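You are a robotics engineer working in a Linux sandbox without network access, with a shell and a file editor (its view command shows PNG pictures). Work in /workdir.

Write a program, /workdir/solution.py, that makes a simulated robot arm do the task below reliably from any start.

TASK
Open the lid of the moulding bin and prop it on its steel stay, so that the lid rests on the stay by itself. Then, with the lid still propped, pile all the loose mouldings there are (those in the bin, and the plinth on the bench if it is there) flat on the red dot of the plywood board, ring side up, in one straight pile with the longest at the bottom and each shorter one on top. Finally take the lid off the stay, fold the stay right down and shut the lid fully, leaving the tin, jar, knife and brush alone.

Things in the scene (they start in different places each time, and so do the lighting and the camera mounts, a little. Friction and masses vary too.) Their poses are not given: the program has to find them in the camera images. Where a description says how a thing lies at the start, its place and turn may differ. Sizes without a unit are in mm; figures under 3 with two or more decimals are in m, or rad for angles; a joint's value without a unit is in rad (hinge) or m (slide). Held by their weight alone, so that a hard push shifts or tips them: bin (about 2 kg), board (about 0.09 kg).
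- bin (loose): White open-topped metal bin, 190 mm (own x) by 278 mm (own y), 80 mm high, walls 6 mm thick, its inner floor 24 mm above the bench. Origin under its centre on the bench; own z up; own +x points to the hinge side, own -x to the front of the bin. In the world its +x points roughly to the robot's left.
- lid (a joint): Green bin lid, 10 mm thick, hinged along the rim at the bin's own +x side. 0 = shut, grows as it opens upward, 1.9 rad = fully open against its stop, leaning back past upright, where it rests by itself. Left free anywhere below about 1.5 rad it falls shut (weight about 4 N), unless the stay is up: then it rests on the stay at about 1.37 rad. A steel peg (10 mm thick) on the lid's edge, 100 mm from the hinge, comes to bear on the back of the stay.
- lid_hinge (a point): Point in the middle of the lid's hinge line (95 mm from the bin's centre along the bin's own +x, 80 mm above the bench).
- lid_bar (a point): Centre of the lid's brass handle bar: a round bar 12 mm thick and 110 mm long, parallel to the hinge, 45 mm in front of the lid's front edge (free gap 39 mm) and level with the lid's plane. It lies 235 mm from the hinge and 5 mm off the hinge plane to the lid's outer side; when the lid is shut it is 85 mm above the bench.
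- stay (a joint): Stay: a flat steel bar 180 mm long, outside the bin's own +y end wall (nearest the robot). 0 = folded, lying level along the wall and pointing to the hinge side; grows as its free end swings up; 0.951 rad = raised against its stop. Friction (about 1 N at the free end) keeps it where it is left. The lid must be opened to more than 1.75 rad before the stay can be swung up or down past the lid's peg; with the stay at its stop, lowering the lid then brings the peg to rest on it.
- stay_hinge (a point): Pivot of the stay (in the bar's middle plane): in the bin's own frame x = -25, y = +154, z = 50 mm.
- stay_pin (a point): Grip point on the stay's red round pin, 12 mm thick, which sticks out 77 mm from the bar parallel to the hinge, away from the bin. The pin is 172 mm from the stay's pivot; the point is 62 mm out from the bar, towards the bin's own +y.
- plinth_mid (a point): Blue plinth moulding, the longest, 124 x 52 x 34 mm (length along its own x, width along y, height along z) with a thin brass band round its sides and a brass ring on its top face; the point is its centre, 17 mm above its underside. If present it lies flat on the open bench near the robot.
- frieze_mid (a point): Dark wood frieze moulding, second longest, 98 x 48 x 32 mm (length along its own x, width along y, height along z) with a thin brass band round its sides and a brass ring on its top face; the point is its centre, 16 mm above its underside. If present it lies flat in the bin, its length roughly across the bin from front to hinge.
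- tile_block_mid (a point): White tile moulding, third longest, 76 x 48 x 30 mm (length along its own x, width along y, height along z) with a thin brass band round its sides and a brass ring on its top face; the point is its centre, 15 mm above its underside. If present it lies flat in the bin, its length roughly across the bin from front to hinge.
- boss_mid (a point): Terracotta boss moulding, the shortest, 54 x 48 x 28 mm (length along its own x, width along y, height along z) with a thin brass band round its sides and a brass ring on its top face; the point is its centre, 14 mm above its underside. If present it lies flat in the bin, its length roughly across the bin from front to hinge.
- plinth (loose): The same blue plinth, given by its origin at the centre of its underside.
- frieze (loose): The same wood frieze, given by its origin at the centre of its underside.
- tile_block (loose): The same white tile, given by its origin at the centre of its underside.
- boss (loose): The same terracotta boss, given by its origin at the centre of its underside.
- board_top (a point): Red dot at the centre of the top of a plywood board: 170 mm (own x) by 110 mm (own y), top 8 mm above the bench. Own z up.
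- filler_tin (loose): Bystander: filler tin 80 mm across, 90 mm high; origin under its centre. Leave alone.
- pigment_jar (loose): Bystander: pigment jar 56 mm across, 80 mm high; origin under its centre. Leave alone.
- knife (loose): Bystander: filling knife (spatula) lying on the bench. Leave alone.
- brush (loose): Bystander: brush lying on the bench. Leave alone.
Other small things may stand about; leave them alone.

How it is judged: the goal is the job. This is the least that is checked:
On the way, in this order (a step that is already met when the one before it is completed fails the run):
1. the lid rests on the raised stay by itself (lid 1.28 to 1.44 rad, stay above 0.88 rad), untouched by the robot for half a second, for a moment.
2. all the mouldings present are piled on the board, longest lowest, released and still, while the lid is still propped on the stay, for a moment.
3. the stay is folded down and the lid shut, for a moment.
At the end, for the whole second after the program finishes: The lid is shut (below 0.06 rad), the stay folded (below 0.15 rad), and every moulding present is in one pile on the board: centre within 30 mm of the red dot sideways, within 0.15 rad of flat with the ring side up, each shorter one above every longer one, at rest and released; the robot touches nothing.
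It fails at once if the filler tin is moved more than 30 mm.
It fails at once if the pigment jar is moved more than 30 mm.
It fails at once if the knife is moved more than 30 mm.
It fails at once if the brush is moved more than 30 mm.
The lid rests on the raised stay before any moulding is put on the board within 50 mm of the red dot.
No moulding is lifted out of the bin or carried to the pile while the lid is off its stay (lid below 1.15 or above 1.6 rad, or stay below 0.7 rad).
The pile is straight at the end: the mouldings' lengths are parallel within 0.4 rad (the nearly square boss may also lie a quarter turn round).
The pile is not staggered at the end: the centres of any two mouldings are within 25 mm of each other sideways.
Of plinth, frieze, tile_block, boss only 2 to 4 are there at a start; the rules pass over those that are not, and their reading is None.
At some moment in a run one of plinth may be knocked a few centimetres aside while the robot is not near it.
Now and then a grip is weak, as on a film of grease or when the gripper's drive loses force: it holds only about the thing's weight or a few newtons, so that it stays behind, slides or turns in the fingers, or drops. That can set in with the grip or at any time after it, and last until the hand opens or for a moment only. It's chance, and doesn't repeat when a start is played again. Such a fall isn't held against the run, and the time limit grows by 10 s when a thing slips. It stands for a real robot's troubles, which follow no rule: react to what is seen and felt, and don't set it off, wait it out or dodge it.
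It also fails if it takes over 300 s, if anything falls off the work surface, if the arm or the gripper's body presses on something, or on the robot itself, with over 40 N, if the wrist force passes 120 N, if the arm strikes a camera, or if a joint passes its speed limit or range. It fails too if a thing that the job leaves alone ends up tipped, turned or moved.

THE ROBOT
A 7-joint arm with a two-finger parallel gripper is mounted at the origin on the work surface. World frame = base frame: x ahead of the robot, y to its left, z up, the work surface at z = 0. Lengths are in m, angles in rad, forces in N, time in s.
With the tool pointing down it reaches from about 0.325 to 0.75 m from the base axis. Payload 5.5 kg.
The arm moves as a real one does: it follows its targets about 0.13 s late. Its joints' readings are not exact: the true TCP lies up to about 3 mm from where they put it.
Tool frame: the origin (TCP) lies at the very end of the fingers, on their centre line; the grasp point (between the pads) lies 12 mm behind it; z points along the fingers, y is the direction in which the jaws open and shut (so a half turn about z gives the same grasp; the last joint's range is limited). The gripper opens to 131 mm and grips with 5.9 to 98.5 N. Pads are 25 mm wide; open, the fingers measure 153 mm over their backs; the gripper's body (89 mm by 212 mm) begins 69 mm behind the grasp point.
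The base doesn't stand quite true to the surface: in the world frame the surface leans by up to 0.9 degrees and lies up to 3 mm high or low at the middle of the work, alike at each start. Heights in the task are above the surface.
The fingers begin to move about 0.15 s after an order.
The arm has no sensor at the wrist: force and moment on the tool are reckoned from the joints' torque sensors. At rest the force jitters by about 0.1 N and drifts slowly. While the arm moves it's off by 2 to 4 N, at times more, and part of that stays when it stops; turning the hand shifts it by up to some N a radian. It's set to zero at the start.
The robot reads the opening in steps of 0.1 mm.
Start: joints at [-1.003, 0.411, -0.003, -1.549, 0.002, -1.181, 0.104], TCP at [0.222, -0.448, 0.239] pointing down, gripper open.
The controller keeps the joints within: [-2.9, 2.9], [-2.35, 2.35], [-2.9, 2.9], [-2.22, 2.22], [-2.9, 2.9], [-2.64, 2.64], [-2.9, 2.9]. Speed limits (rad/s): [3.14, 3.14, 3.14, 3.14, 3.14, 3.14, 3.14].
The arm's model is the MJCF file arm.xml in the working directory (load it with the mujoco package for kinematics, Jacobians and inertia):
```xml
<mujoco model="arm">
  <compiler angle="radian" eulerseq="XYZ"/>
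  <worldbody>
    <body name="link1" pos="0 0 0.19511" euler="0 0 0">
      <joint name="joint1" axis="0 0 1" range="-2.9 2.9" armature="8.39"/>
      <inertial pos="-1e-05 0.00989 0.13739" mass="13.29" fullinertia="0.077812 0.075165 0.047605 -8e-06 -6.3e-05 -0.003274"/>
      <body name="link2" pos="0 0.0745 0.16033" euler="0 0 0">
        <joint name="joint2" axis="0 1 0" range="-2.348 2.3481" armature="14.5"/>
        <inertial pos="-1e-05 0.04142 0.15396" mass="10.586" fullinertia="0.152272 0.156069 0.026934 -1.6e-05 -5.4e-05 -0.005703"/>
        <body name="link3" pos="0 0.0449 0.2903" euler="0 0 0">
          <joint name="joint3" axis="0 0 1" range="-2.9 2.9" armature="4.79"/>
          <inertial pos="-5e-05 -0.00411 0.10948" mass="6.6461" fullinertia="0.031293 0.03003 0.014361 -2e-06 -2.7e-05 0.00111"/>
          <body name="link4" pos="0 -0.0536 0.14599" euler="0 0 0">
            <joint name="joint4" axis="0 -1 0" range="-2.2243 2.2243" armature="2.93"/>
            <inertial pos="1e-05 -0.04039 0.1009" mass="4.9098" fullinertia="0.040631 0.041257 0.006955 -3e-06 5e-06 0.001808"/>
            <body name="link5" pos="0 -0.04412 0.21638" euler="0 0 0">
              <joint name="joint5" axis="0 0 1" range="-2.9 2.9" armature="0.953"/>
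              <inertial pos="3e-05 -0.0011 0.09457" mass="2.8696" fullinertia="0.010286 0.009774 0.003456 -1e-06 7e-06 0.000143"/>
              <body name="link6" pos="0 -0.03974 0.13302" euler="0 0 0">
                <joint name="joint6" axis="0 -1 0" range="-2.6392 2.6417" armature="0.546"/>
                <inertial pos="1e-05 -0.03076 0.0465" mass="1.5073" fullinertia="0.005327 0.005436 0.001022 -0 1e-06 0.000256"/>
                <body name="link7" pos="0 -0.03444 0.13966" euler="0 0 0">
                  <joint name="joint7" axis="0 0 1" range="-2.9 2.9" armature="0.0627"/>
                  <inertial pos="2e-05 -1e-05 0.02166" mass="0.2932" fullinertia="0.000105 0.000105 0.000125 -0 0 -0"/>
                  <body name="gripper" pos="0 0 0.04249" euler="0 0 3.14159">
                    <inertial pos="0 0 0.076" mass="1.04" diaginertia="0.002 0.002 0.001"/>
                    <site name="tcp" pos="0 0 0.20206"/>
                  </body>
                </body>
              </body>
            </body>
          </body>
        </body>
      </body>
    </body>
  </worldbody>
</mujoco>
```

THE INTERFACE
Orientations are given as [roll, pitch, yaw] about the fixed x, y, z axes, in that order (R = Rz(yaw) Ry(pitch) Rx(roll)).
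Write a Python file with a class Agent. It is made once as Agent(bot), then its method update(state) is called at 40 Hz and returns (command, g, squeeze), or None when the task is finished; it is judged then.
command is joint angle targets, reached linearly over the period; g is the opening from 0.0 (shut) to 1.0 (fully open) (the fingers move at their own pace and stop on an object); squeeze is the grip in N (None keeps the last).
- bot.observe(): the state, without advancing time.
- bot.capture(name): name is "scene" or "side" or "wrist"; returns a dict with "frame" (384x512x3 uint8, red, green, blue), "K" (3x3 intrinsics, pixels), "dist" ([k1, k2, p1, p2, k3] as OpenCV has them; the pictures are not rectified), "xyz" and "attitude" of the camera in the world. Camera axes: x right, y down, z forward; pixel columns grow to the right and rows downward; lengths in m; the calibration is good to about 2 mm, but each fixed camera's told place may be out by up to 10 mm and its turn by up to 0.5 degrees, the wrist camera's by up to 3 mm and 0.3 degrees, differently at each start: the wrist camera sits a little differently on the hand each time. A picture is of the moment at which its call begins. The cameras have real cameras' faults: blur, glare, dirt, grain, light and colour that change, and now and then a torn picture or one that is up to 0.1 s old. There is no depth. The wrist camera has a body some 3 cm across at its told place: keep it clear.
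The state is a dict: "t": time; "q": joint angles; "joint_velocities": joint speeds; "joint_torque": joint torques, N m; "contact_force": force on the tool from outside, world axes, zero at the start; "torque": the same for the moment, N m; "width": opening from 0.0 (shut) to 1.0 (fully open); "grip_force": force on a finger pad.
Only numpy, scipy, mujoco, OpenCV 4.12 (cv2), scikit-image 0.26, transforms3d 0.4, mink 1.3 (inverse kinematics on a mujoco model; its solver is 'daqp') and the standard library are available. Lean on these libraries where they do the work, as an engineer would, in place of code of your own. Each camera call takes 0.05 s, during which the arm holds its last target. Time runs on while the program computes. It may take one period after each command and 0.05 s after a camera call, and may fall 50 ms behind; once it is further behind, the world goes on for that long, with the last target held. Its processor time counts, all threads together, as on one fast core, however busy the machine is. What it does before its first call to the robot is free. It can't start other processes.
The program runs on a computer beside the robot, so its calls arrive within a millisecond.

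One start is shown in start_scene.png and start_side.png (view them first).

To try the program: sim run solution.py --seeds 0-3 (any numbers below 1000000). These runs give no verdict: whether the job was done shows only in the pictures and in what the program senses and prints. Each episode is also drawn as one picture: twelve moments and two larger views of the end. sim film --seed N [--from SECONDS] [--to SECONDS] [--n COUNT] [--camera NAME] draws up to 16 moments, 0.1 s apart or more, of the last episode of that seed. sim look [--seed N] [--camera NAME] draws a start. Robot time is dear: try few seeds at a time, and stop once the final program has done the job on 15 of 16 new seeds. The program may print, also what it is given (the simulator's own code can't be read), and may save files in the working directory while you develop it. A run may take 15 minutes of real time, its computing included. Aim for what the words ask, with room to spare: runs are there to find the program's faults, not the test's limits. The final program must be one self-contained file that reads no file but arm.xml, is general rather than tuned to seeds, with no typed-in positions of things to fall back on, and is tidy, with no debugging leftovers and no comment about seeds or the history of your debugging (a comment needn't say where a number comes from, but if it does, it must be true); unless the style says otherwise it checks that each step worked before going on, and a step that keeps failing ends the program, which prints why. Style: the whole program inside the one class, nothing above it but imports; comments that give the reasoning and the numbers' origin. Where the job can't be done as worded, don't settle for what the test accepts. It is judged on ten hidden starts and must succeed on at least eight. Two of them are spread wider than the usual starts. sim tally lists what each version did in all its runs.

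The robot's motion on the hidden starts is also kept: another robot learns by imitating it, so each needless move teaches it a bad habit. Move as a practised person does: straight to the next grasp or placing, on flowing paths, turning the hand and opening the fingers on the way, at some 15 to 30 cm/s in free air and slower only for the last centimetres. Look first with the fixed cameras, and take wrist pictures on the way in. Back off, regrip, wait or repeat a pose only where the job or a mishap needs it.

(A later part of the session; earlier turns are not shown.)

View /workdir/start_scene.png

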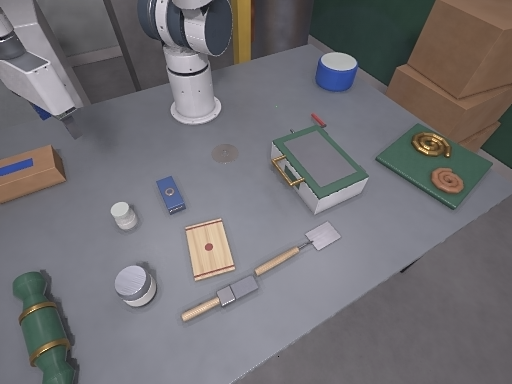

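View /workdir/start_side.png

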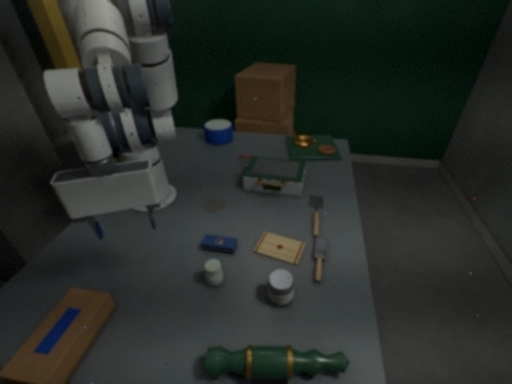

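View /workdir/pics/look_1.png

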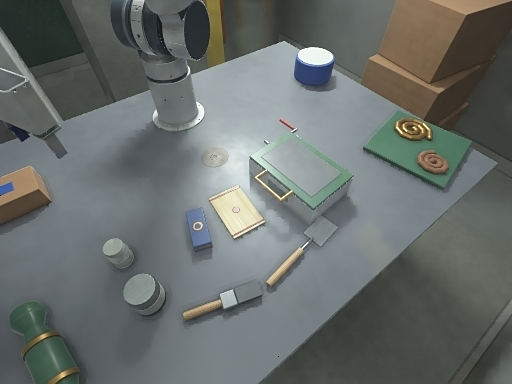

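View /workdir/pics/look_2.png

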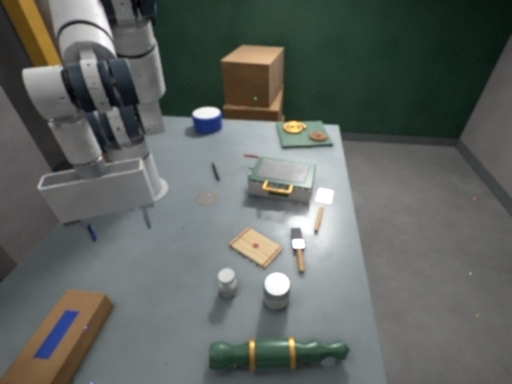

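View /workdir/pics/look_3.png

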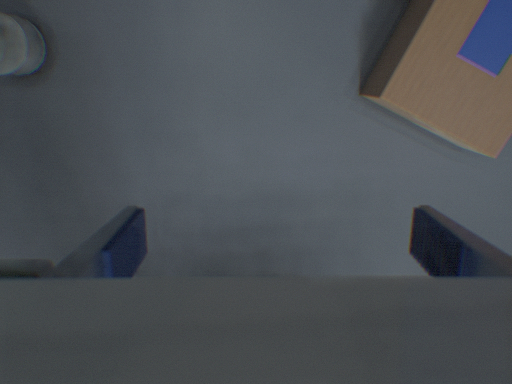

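```bash
cd /workdir; mkdir -p dev data; cat > dev/grab.py <<'E'
import numpy as np, pickle, time, os, glob
class Agent:
    def __init__(s,bot):
        s.bot=bot
    def update(s,st):
        out={'st':st}
        for n in ['scene','side','wrist']:
            out[n]=[s.bot.capture(n) for _ in range(3)]
        k=len(glob.glob('/workdir/data/g_*.pkl'))
        name='/workdir/data/g_%d.pkl'%int(time.time()*1000)
        pickle.dump(out,open(name,'wb'))
        print(name, st)
        for n in ['scene','side','wrist']:
            c=out[n][0]; print(n,{k:np.round(v,4).tolist() for k,v in c.items() if k!='frame'})
        return None
E
time sim run dev/grab.py --seeds 0-3; ls data pics
```

```text
seed 0: ran (1.75 s)
  peaks (forces smoothed over 0.04 s; joint_speed as a share of its limit): {'wrist_N': 0.14, 'joint_speed': 0.0}
  printed:
    /workdir/data/g_1799222975511.pkl {'t': 0.0, 'q': array([-1.00340712,  0.4114817 , -0.00218162, -1.54924213,  0.0027248 ,
           -1.18109614,  0.10390337]), 'joint_velocities': array([-1.06611735e-03, -1.27478315e-03, -9.48439457e-04,  4.68381995e-04,
            1.24264872e-03,  3.23984847e-03,  8.13292601e-05]), 'joint_torque': array([ 3.57755678e-02, -8.35813307e+01, -4.74251102e+00,  2.99516587e+01,
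           -1.87409571e+00, -1.12494546e-01,  4.04493393e-02]), 'contact_force': array([0., 0., 0.]), 'torque': array([-0.00319049, -0.00206373, -0.004799  ]), 'grip_force': 0.0, 'width': 1.0}
    scene {'K': [[278.9333, 0.0, 255.7667], [0.0, 278.9333, 191.7667], [0.0, 0.0, 1.0]], 'dist': [0.0, 0.0, 0.0, 0.0, 0.0], 'xyz': [0.977, -0.3139, 0.7717], 'attitude': [-2.5204, 0.0005, 0.9643]}
    side {'K': [[277.7813, 0.0, 269.644], [0.0, 277.7813, 194.4653], [0.0, 0.0, 1.0]], 'dist': [0.0, 0.0, 0.0, 0.0, 0.0], 'xyz': [0.6878, -0.9414, 0.7652], 'attitude': [-2.2199, 0.0023, 0.1163]}
    wrist {'K': [[391.672, 0.0, 253.028], [0.0, 391.672, 173.652], [0.0, 0.0, 1.0]], 'dist': [0.0, 0.0, 0.0, 0.0, 0.0], 'xyz': [0.2673, -0.5064, 0.4199], 'attitude': [2.8985, 0.0024, -2.6815]}
seed 1: ran (1.75 s)
  peaks (forces smoothed over 0.04 s; joint_speed as a share of its limit): {'wrist_N': 0.14, 'joint_speed': 0.0}
  printed:
    /workdir/data/g_1799222975099.pkl {'t': 0.0, 'q': array([-1.00340386,  0.4114847 , -0.00218618, -1.54924538,  0.00272572,
           -1.1810875 ,  0.10389691]), 'joint_velocities': array([-0.0008342 , -0.00068578,  0.00207743,  0.00184042,  0.00144173,
            0.00203599,  0.00053571]), 'joint_torque': array([ 4.16186301e-02, -8.35378528e+01, -4.72160959e+00,  3.00034143e+01,
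           -1.83536612e+00, -9.57959735e-02,  3.97685918e-02]), 'contact_force': array([0., 0., 0.]), 'torque': array([ 0.00473571, -0.01083508,  0.00320567]), 'grip_force': 0.0, 'width': 1.0}
    scene {'K': [[278.9333, 0.0, 255.7667], [0.0, 278.9333, 191.7667], [0.0, 0.0, 1.0]], 'dist': [0.0, 0.0, 0.0, 0.0, 0.0], 'xyz': [0.9813, -0.3341, 0.7294], 'attitude': [-2.4803, -0.0043, 0.924]}
    side {'K': [[277.7813, 0.0, 269.644], [0.0, 277.7813, 194.4653], [0.0, 0.0, 1.0]], 'dist': [0.0, 0.0, 0.0, 0.0, 0.0], 'xyz': [0.6876, -0.9275, 0.7801], 'attitude': [-2.2355, 0.0312, 0.0929]}
    wrist {'K': [[391.672, 0.0, 253.028], [0.0, 391.672, 173.652], [0.0, 0.0, 1.0]], 'dist': [0.0, 0.0, 0.0, 0.0, 0.0], 'xyz': [0.2673, -0.5064, 0.4199], 'attitude': [2.8985, 0.0024, -2.6815]}
seed 2: ran (1.75 s)
  peaks (forces smoothed over 0.04 s; joint_speed as a share of its limit): {'wrist_N': 0.14, 'joint_speed': 0.0}
  printed:
    /workdir/data/g_1799222974960.pkl {'t': 0.0, 'q': array([-1.00339946,  0.41148481, -0.00218408, -1.54924244,  0.00272217,
           -1.18108488,  0.10389909]), 'joint_velocities': array([ 1.50853448e-03, -5.29932107e-05,  1.31550541e-03, -6.87854900e-04,
            1.24594675e-03,  1.22674648e-03,  4.54521038e-05]), 'joint_torque': array([ 3.49912093e-02, -8.35777606e+01, -4.78659080e+00,  2.99511845e+01,
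           -1.86218446e+00, -1.09543760e-01, -6.57891845e-03]), 'contact_force': array([0., 0., 0.]), 'torque': array([ 0.00119267,  0.00622224, -0.00338887]), 'grip_force': 0.0, 'width': 1.0}
    scene {'K': [[278.9333, 0.0, 255.7667], [0.0, 278.9333, 191.7667], [0.0, 0.0, 1.0]], 'dist': [0.0, 0.0, 0.0, 0.0, 0.0], 'xyz': [0.9949, -0.3045, 0.7533], 'attitude': [-2.5214, 0.0136, 0.9838]}
    side {'K': [[277.7813, 0.0, 269.644], [0.0, 277.7813, 194.4653], [0.0, 0.0, 1.0]], 'dist': [0.0, 0.0, 0.0, 0.0, 0.0], 'xyz': [0.6851, -0.9211, 0.8026], 'attitude': [-2.2608, -0.007, 0.1064]}
    wrist {'K': [[391.672, 0.0, 253.028], [0.0, 391.672, 173.652], [0.0, 0.0, 1.0]], 'dist': [0.0, 0.0, 0.0, 0.0, 0.0], 'xyz': [0.2673, -0.5064, 0.4199], 'attitude': [2.8985, 0.0024, -2.6815]}
seed 3: ran (1.75 s)
  peaks (forces smoothed over 0.04 s; joint_speed as a share of its limit): {'wrist_N': 0.14, 'joint_speed': 0.0}
  printed:
    /workdir/data/g_1799222975408.pkl {'t': 0.0, 'q': array([-1.00340263,  0.41148422, -0.00218734, -1.54924281,  0.00273011,
           -1.18108922,  0.10390012]), 'joint_velocities': array([ 6.80669341e-04,  2.60020881e-04,  5.20652053e-05, -3.18586389e-04,
            4.77565704e-04, -1.32866614e-04, -1.61373251e-04]), 'joint_torque': array([ 7.91326434e-02, -8.35591940e+01, -4.76389145e+00,  2.99114781e+01,
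           -1.86331481e+00, -8.43080772e-02,  4.88426222e-02]), 'contact_force': array([0., 0., 0.]), 'torque': array([-0.00315182, -0.0043816 , -0.00670022]), 'grip_force': 0.0, 'width': 1.0}
    scene {'K': [[278.9333, 0.0, 255.7667], [0.0, 278.9333, 191.7667], [0.0, 0.0, 1.0]], 'dist': [0.0, 0.0, 0.0, 0.0, 0.0], 'xyz': [0.9955, -0.3191, 0.7549], 'attitude': [-2.5178, 0.0085, 0.9702]}
    side {'K': [[277.7813, 0.0, 269.644], [0.0, 277.7813, 194.4653], [0.0, 0.0, 1.0]], 'dist': [0.0, 0.0, 0.0, 0.0, 0.0], 'xyz': [0.6673, -0.9137, 0.7679], 'attitude': [-2.2351, -0.0011, 0.1095]}
    wrist {'K': [[391.672, 0.0, 253.028], [0.0, 391.672, 173.652], [0.0, 0.0, 1.0]], 'dist': [0.0, 0.0, 0.0, 0.0, 0.0], 'xyz': [0.2673, -0.5064, 0.4199], 'attitude': [2.8985, 0.0024, -2.6815]}
4 run
data:
g_1799222974960.pkl
g_1799222975099.pkl
g_1799222975408.pkl
g_1799222975511.pkl

pics:
look_1.png
look_2.png
look_3.png

real	0m4.905s
user	0m0.024s
sys	0m0.005s
```

```bash
cd /workdir; sim run dev/grab.py --seeds 4-23 > data/grab.log; cat > dev/index.py <<'E'
import re,os,pickle,shutil
names={0:'1799222975511',1:'1799222975099',2:'1799222974960',3:'1799222975408'}
t=open('data/grab.log').read()
for m in re.finditer(r'seed (\d+):.*?g_(\d+)\.pkl',t,re.S): names[int(m[1])]=m[2]
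for s,n in names.items():
    f=f'data/g_{n}.pkl'
    if os.path.exists(f): shutil.move(f,f'data/s{s}.pkl')
E
python dev/index.py; ls data; python - <<'E'
import pickle,cv2,numpy as np
for cam in ['scene','side']:
  for b in range(2):
    ims=[]
    for s in range(12*b,12*b+12):
        d=pickle.load(open(f'/workdir/data/s{s}.pkl','rb'))
        im=d[cam][0]['frame'][:,:,::-1].copy(); cv2.putText(im,str(s),(5,20),0,.7,(0,255,255),2); ims.append(im)
    cv2.imwrite(f'/workdir/pics/m_{cam}{b}.png',np.vstack([np.hstack(ims[i*4:i*4+4]) for i in range(3)]))
E
```

View /workdir/pics/m_scene0.png

View /workdir/pics/m_scene1.png

View /workdir/pics/m_side0.png

```text
grab.log
s0.pkl
s1.pkl
s10.pkl
s11.pkl
s12.pkl
s13.pkl
s14.pkl
s15.pkl
s16.pkl
s17.pkl
s18.pkl
s19.pkl
s2.pkl
s20.pkl
s21.pkl
s22.pkl
s23.pkl
s3.pkl
s4.pkl
s5.pkl
s6.pkl
s7.pkl
s8.pkl
s9.pkl
```

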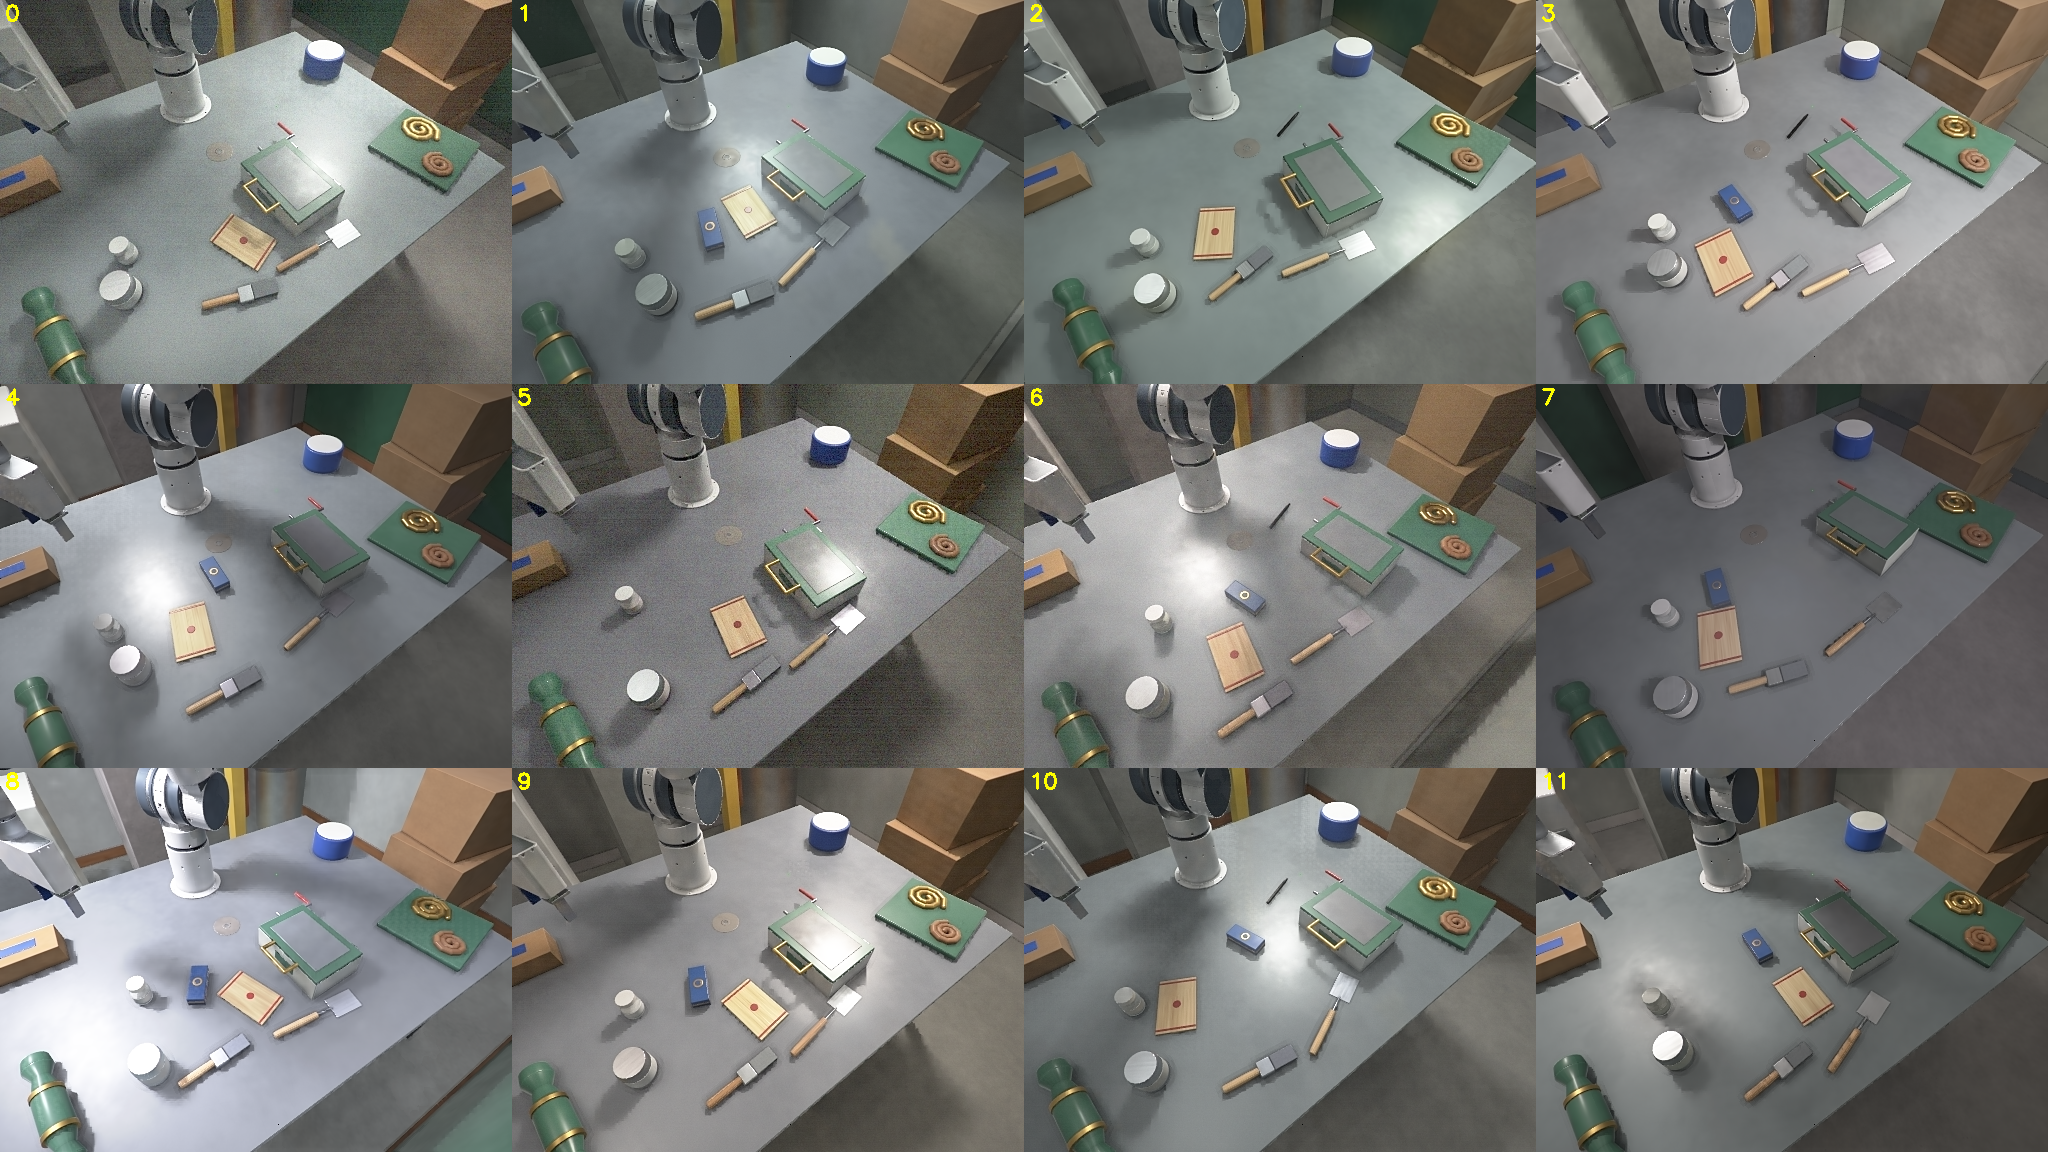

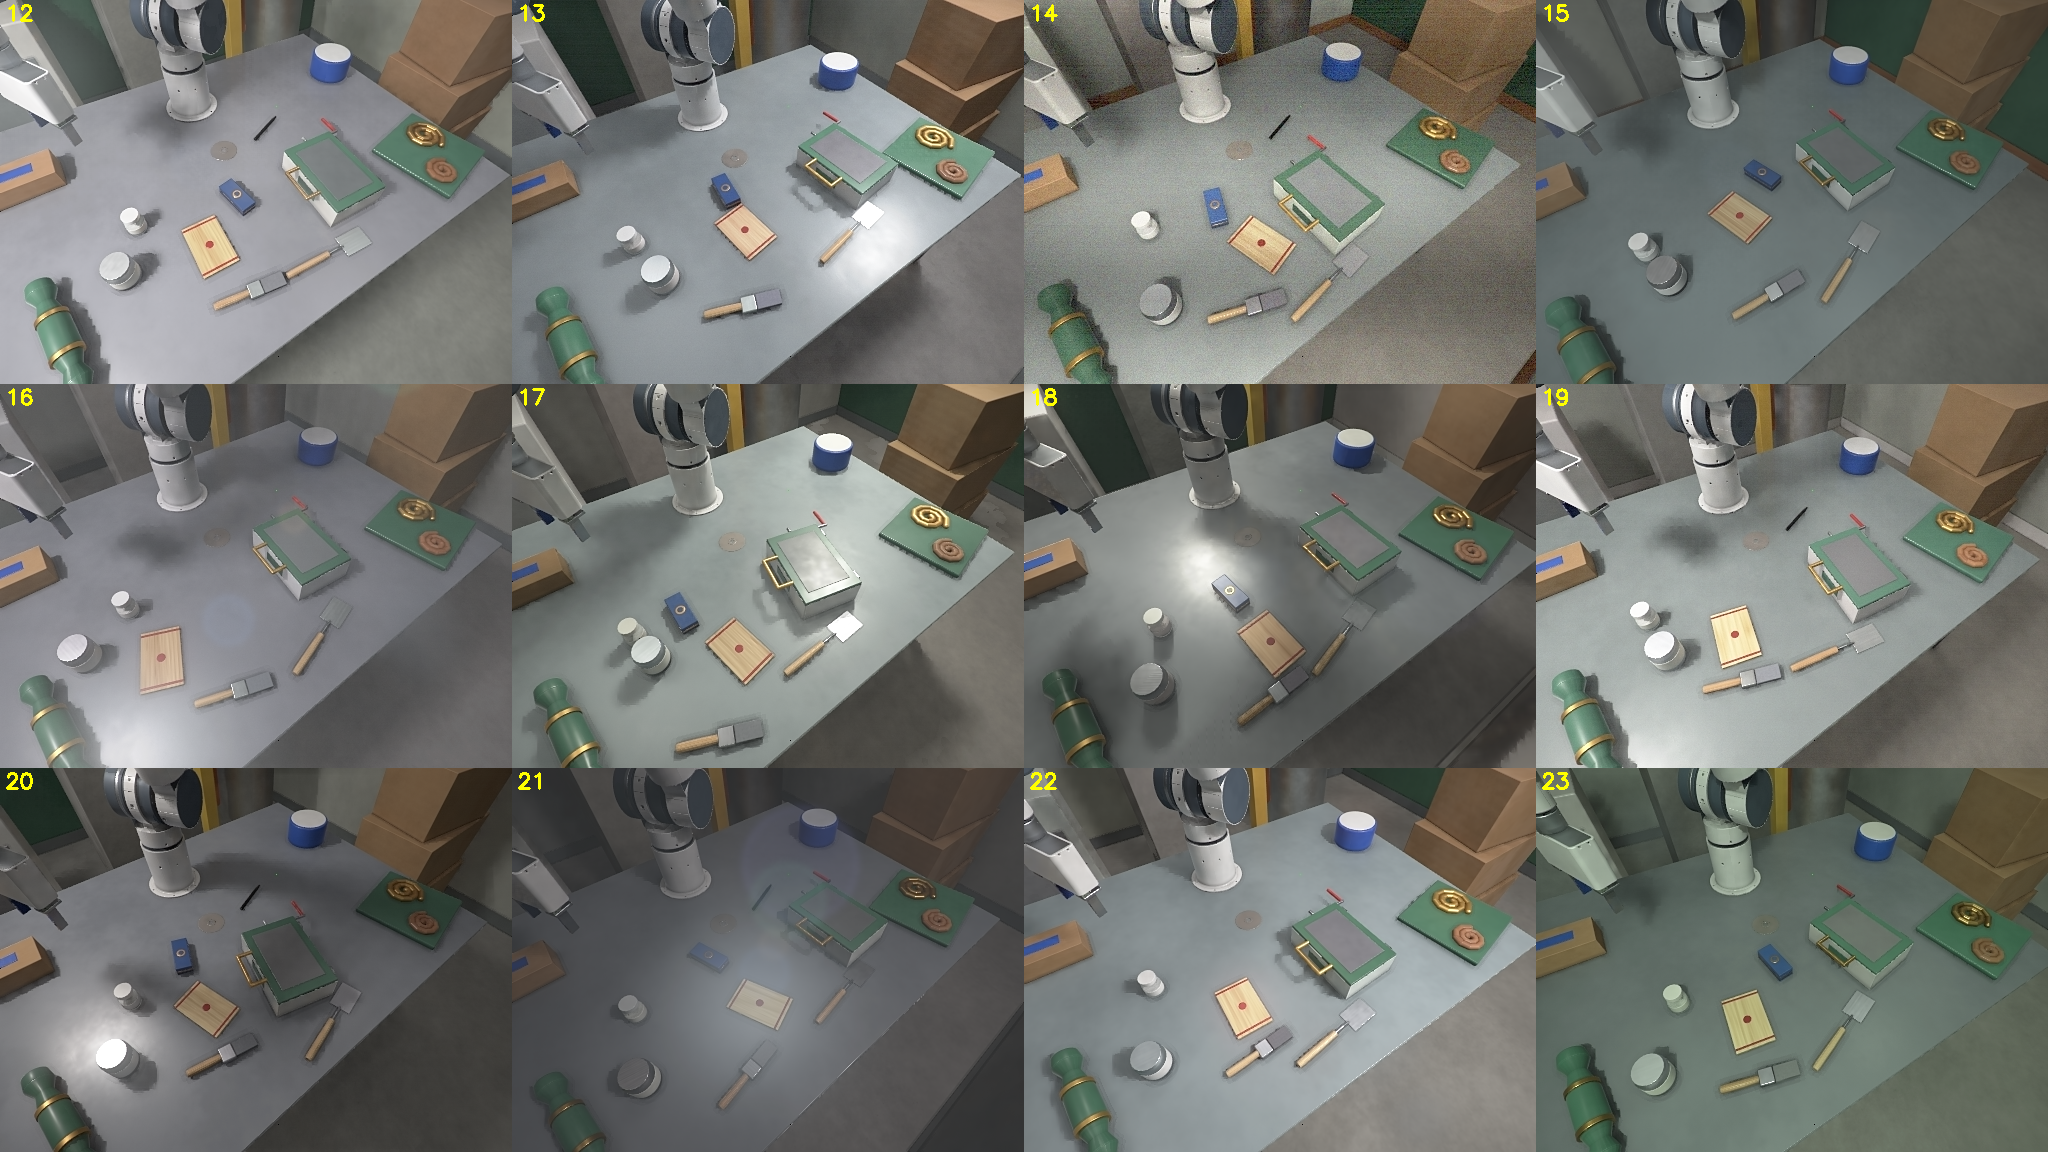

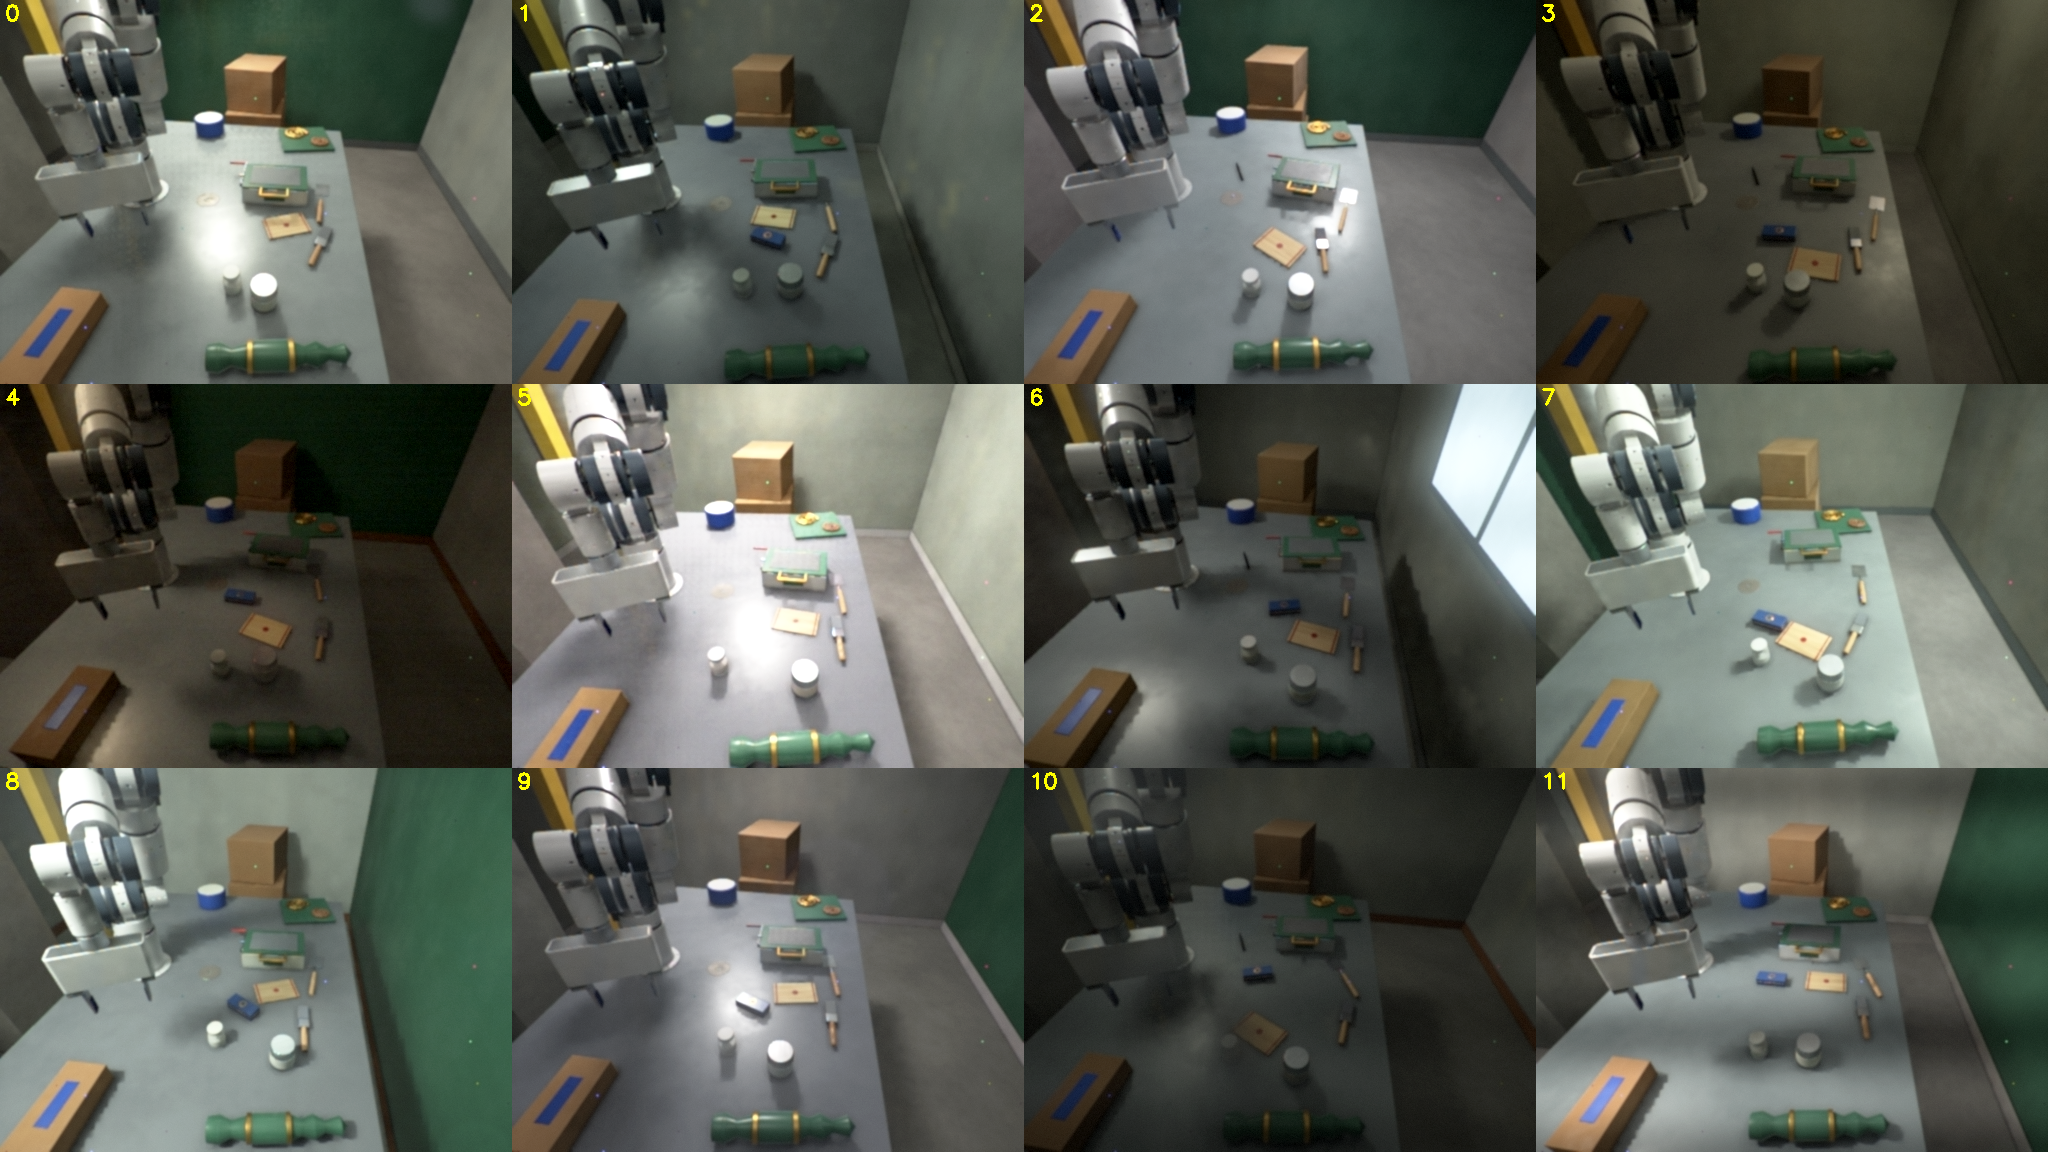

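```bash
cd /workdir; cat > dev/u.py <<'E'
import pickle,cv2,numpy as np
from scipy.spatial.transform import Rotation as Rot
def load(s): return pickle.load(open(f'/workdir/data/s{s}.pkl','rb'))
def camR(c): return Rot.from_euler('xyz',c['attitude']).as_matrix()
def proj(c,P):
    p=(np.asarray(P)-c['xyz'])@camR(c); K=np.array(c['K'])
    return p[...,:2]/p[...,2:]*K[0,0]+K[:2,2]
def back(c,uv,z):
    K=np.array(c['K']); d=camR(c)@np.r_[(np.array(uv)-K[:2,2])/K[0,0],1]
    return np.array(c['xyz'])+d*(z-c['xyz'][2])/d[2]
def top(c,z,x0,x1,y0,y1,r=.001,im=None):
    X,Y=np.meshgrid(np.arange(x0,x1,r),np.arange(y1,y0,-r))
    uv=proj(c,np.dstack([X,Y,0*X+z])).astype('f4')
    return cv2.remap(c['frame'] if im is None else im,uv[...,0],uv[...,1],cv2.INTER_CUBIC)
def save(n,im): cv2.imwrite('/workdir/pics/'+n+'.png',np.ascontiguousarray(im[:,:,::-1]))
def mont(ims,n):
    ims=list(ims)
    while len(ims)%n: ims.append(0*ims[0])
    return np.vstack([np.hstack(ims[i:i+n]) for i in range(0,len(ims),n)])
E
cd dev; python - <<'E'
from u import *
ims=[]
for s in [1,2,19,22]:
    d=load(s); f=np.mean([c['frame'] for c in d['scene']],0).astype('u1')
    ims.append(cv2.resize(f[100:250,230:410],None,fx=5,fy=5,interpolation=cv2.INTER_CUBIC))
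save('z',mont(ims,2))
ims=[]
for s in [1,2,7,14,17,21]:
    d=load(s); im=top(d['scene'][0],.09,0.1,.8,-.4,.5,.001)
    for x in np.arange(.1,.8,.1): cv2.line(im,(int((x-.1)*1000),0),(int((x-.1)*1000),10),(255,255,0))
    for y in range(0,900,100): cv2.line(im,(0,y),(10,y),(255,255,0))
    ims.append(im)
save('t',mont(ims,3))
E
```

View /workdir/pics/z.png

View /workdir/pics/t.png

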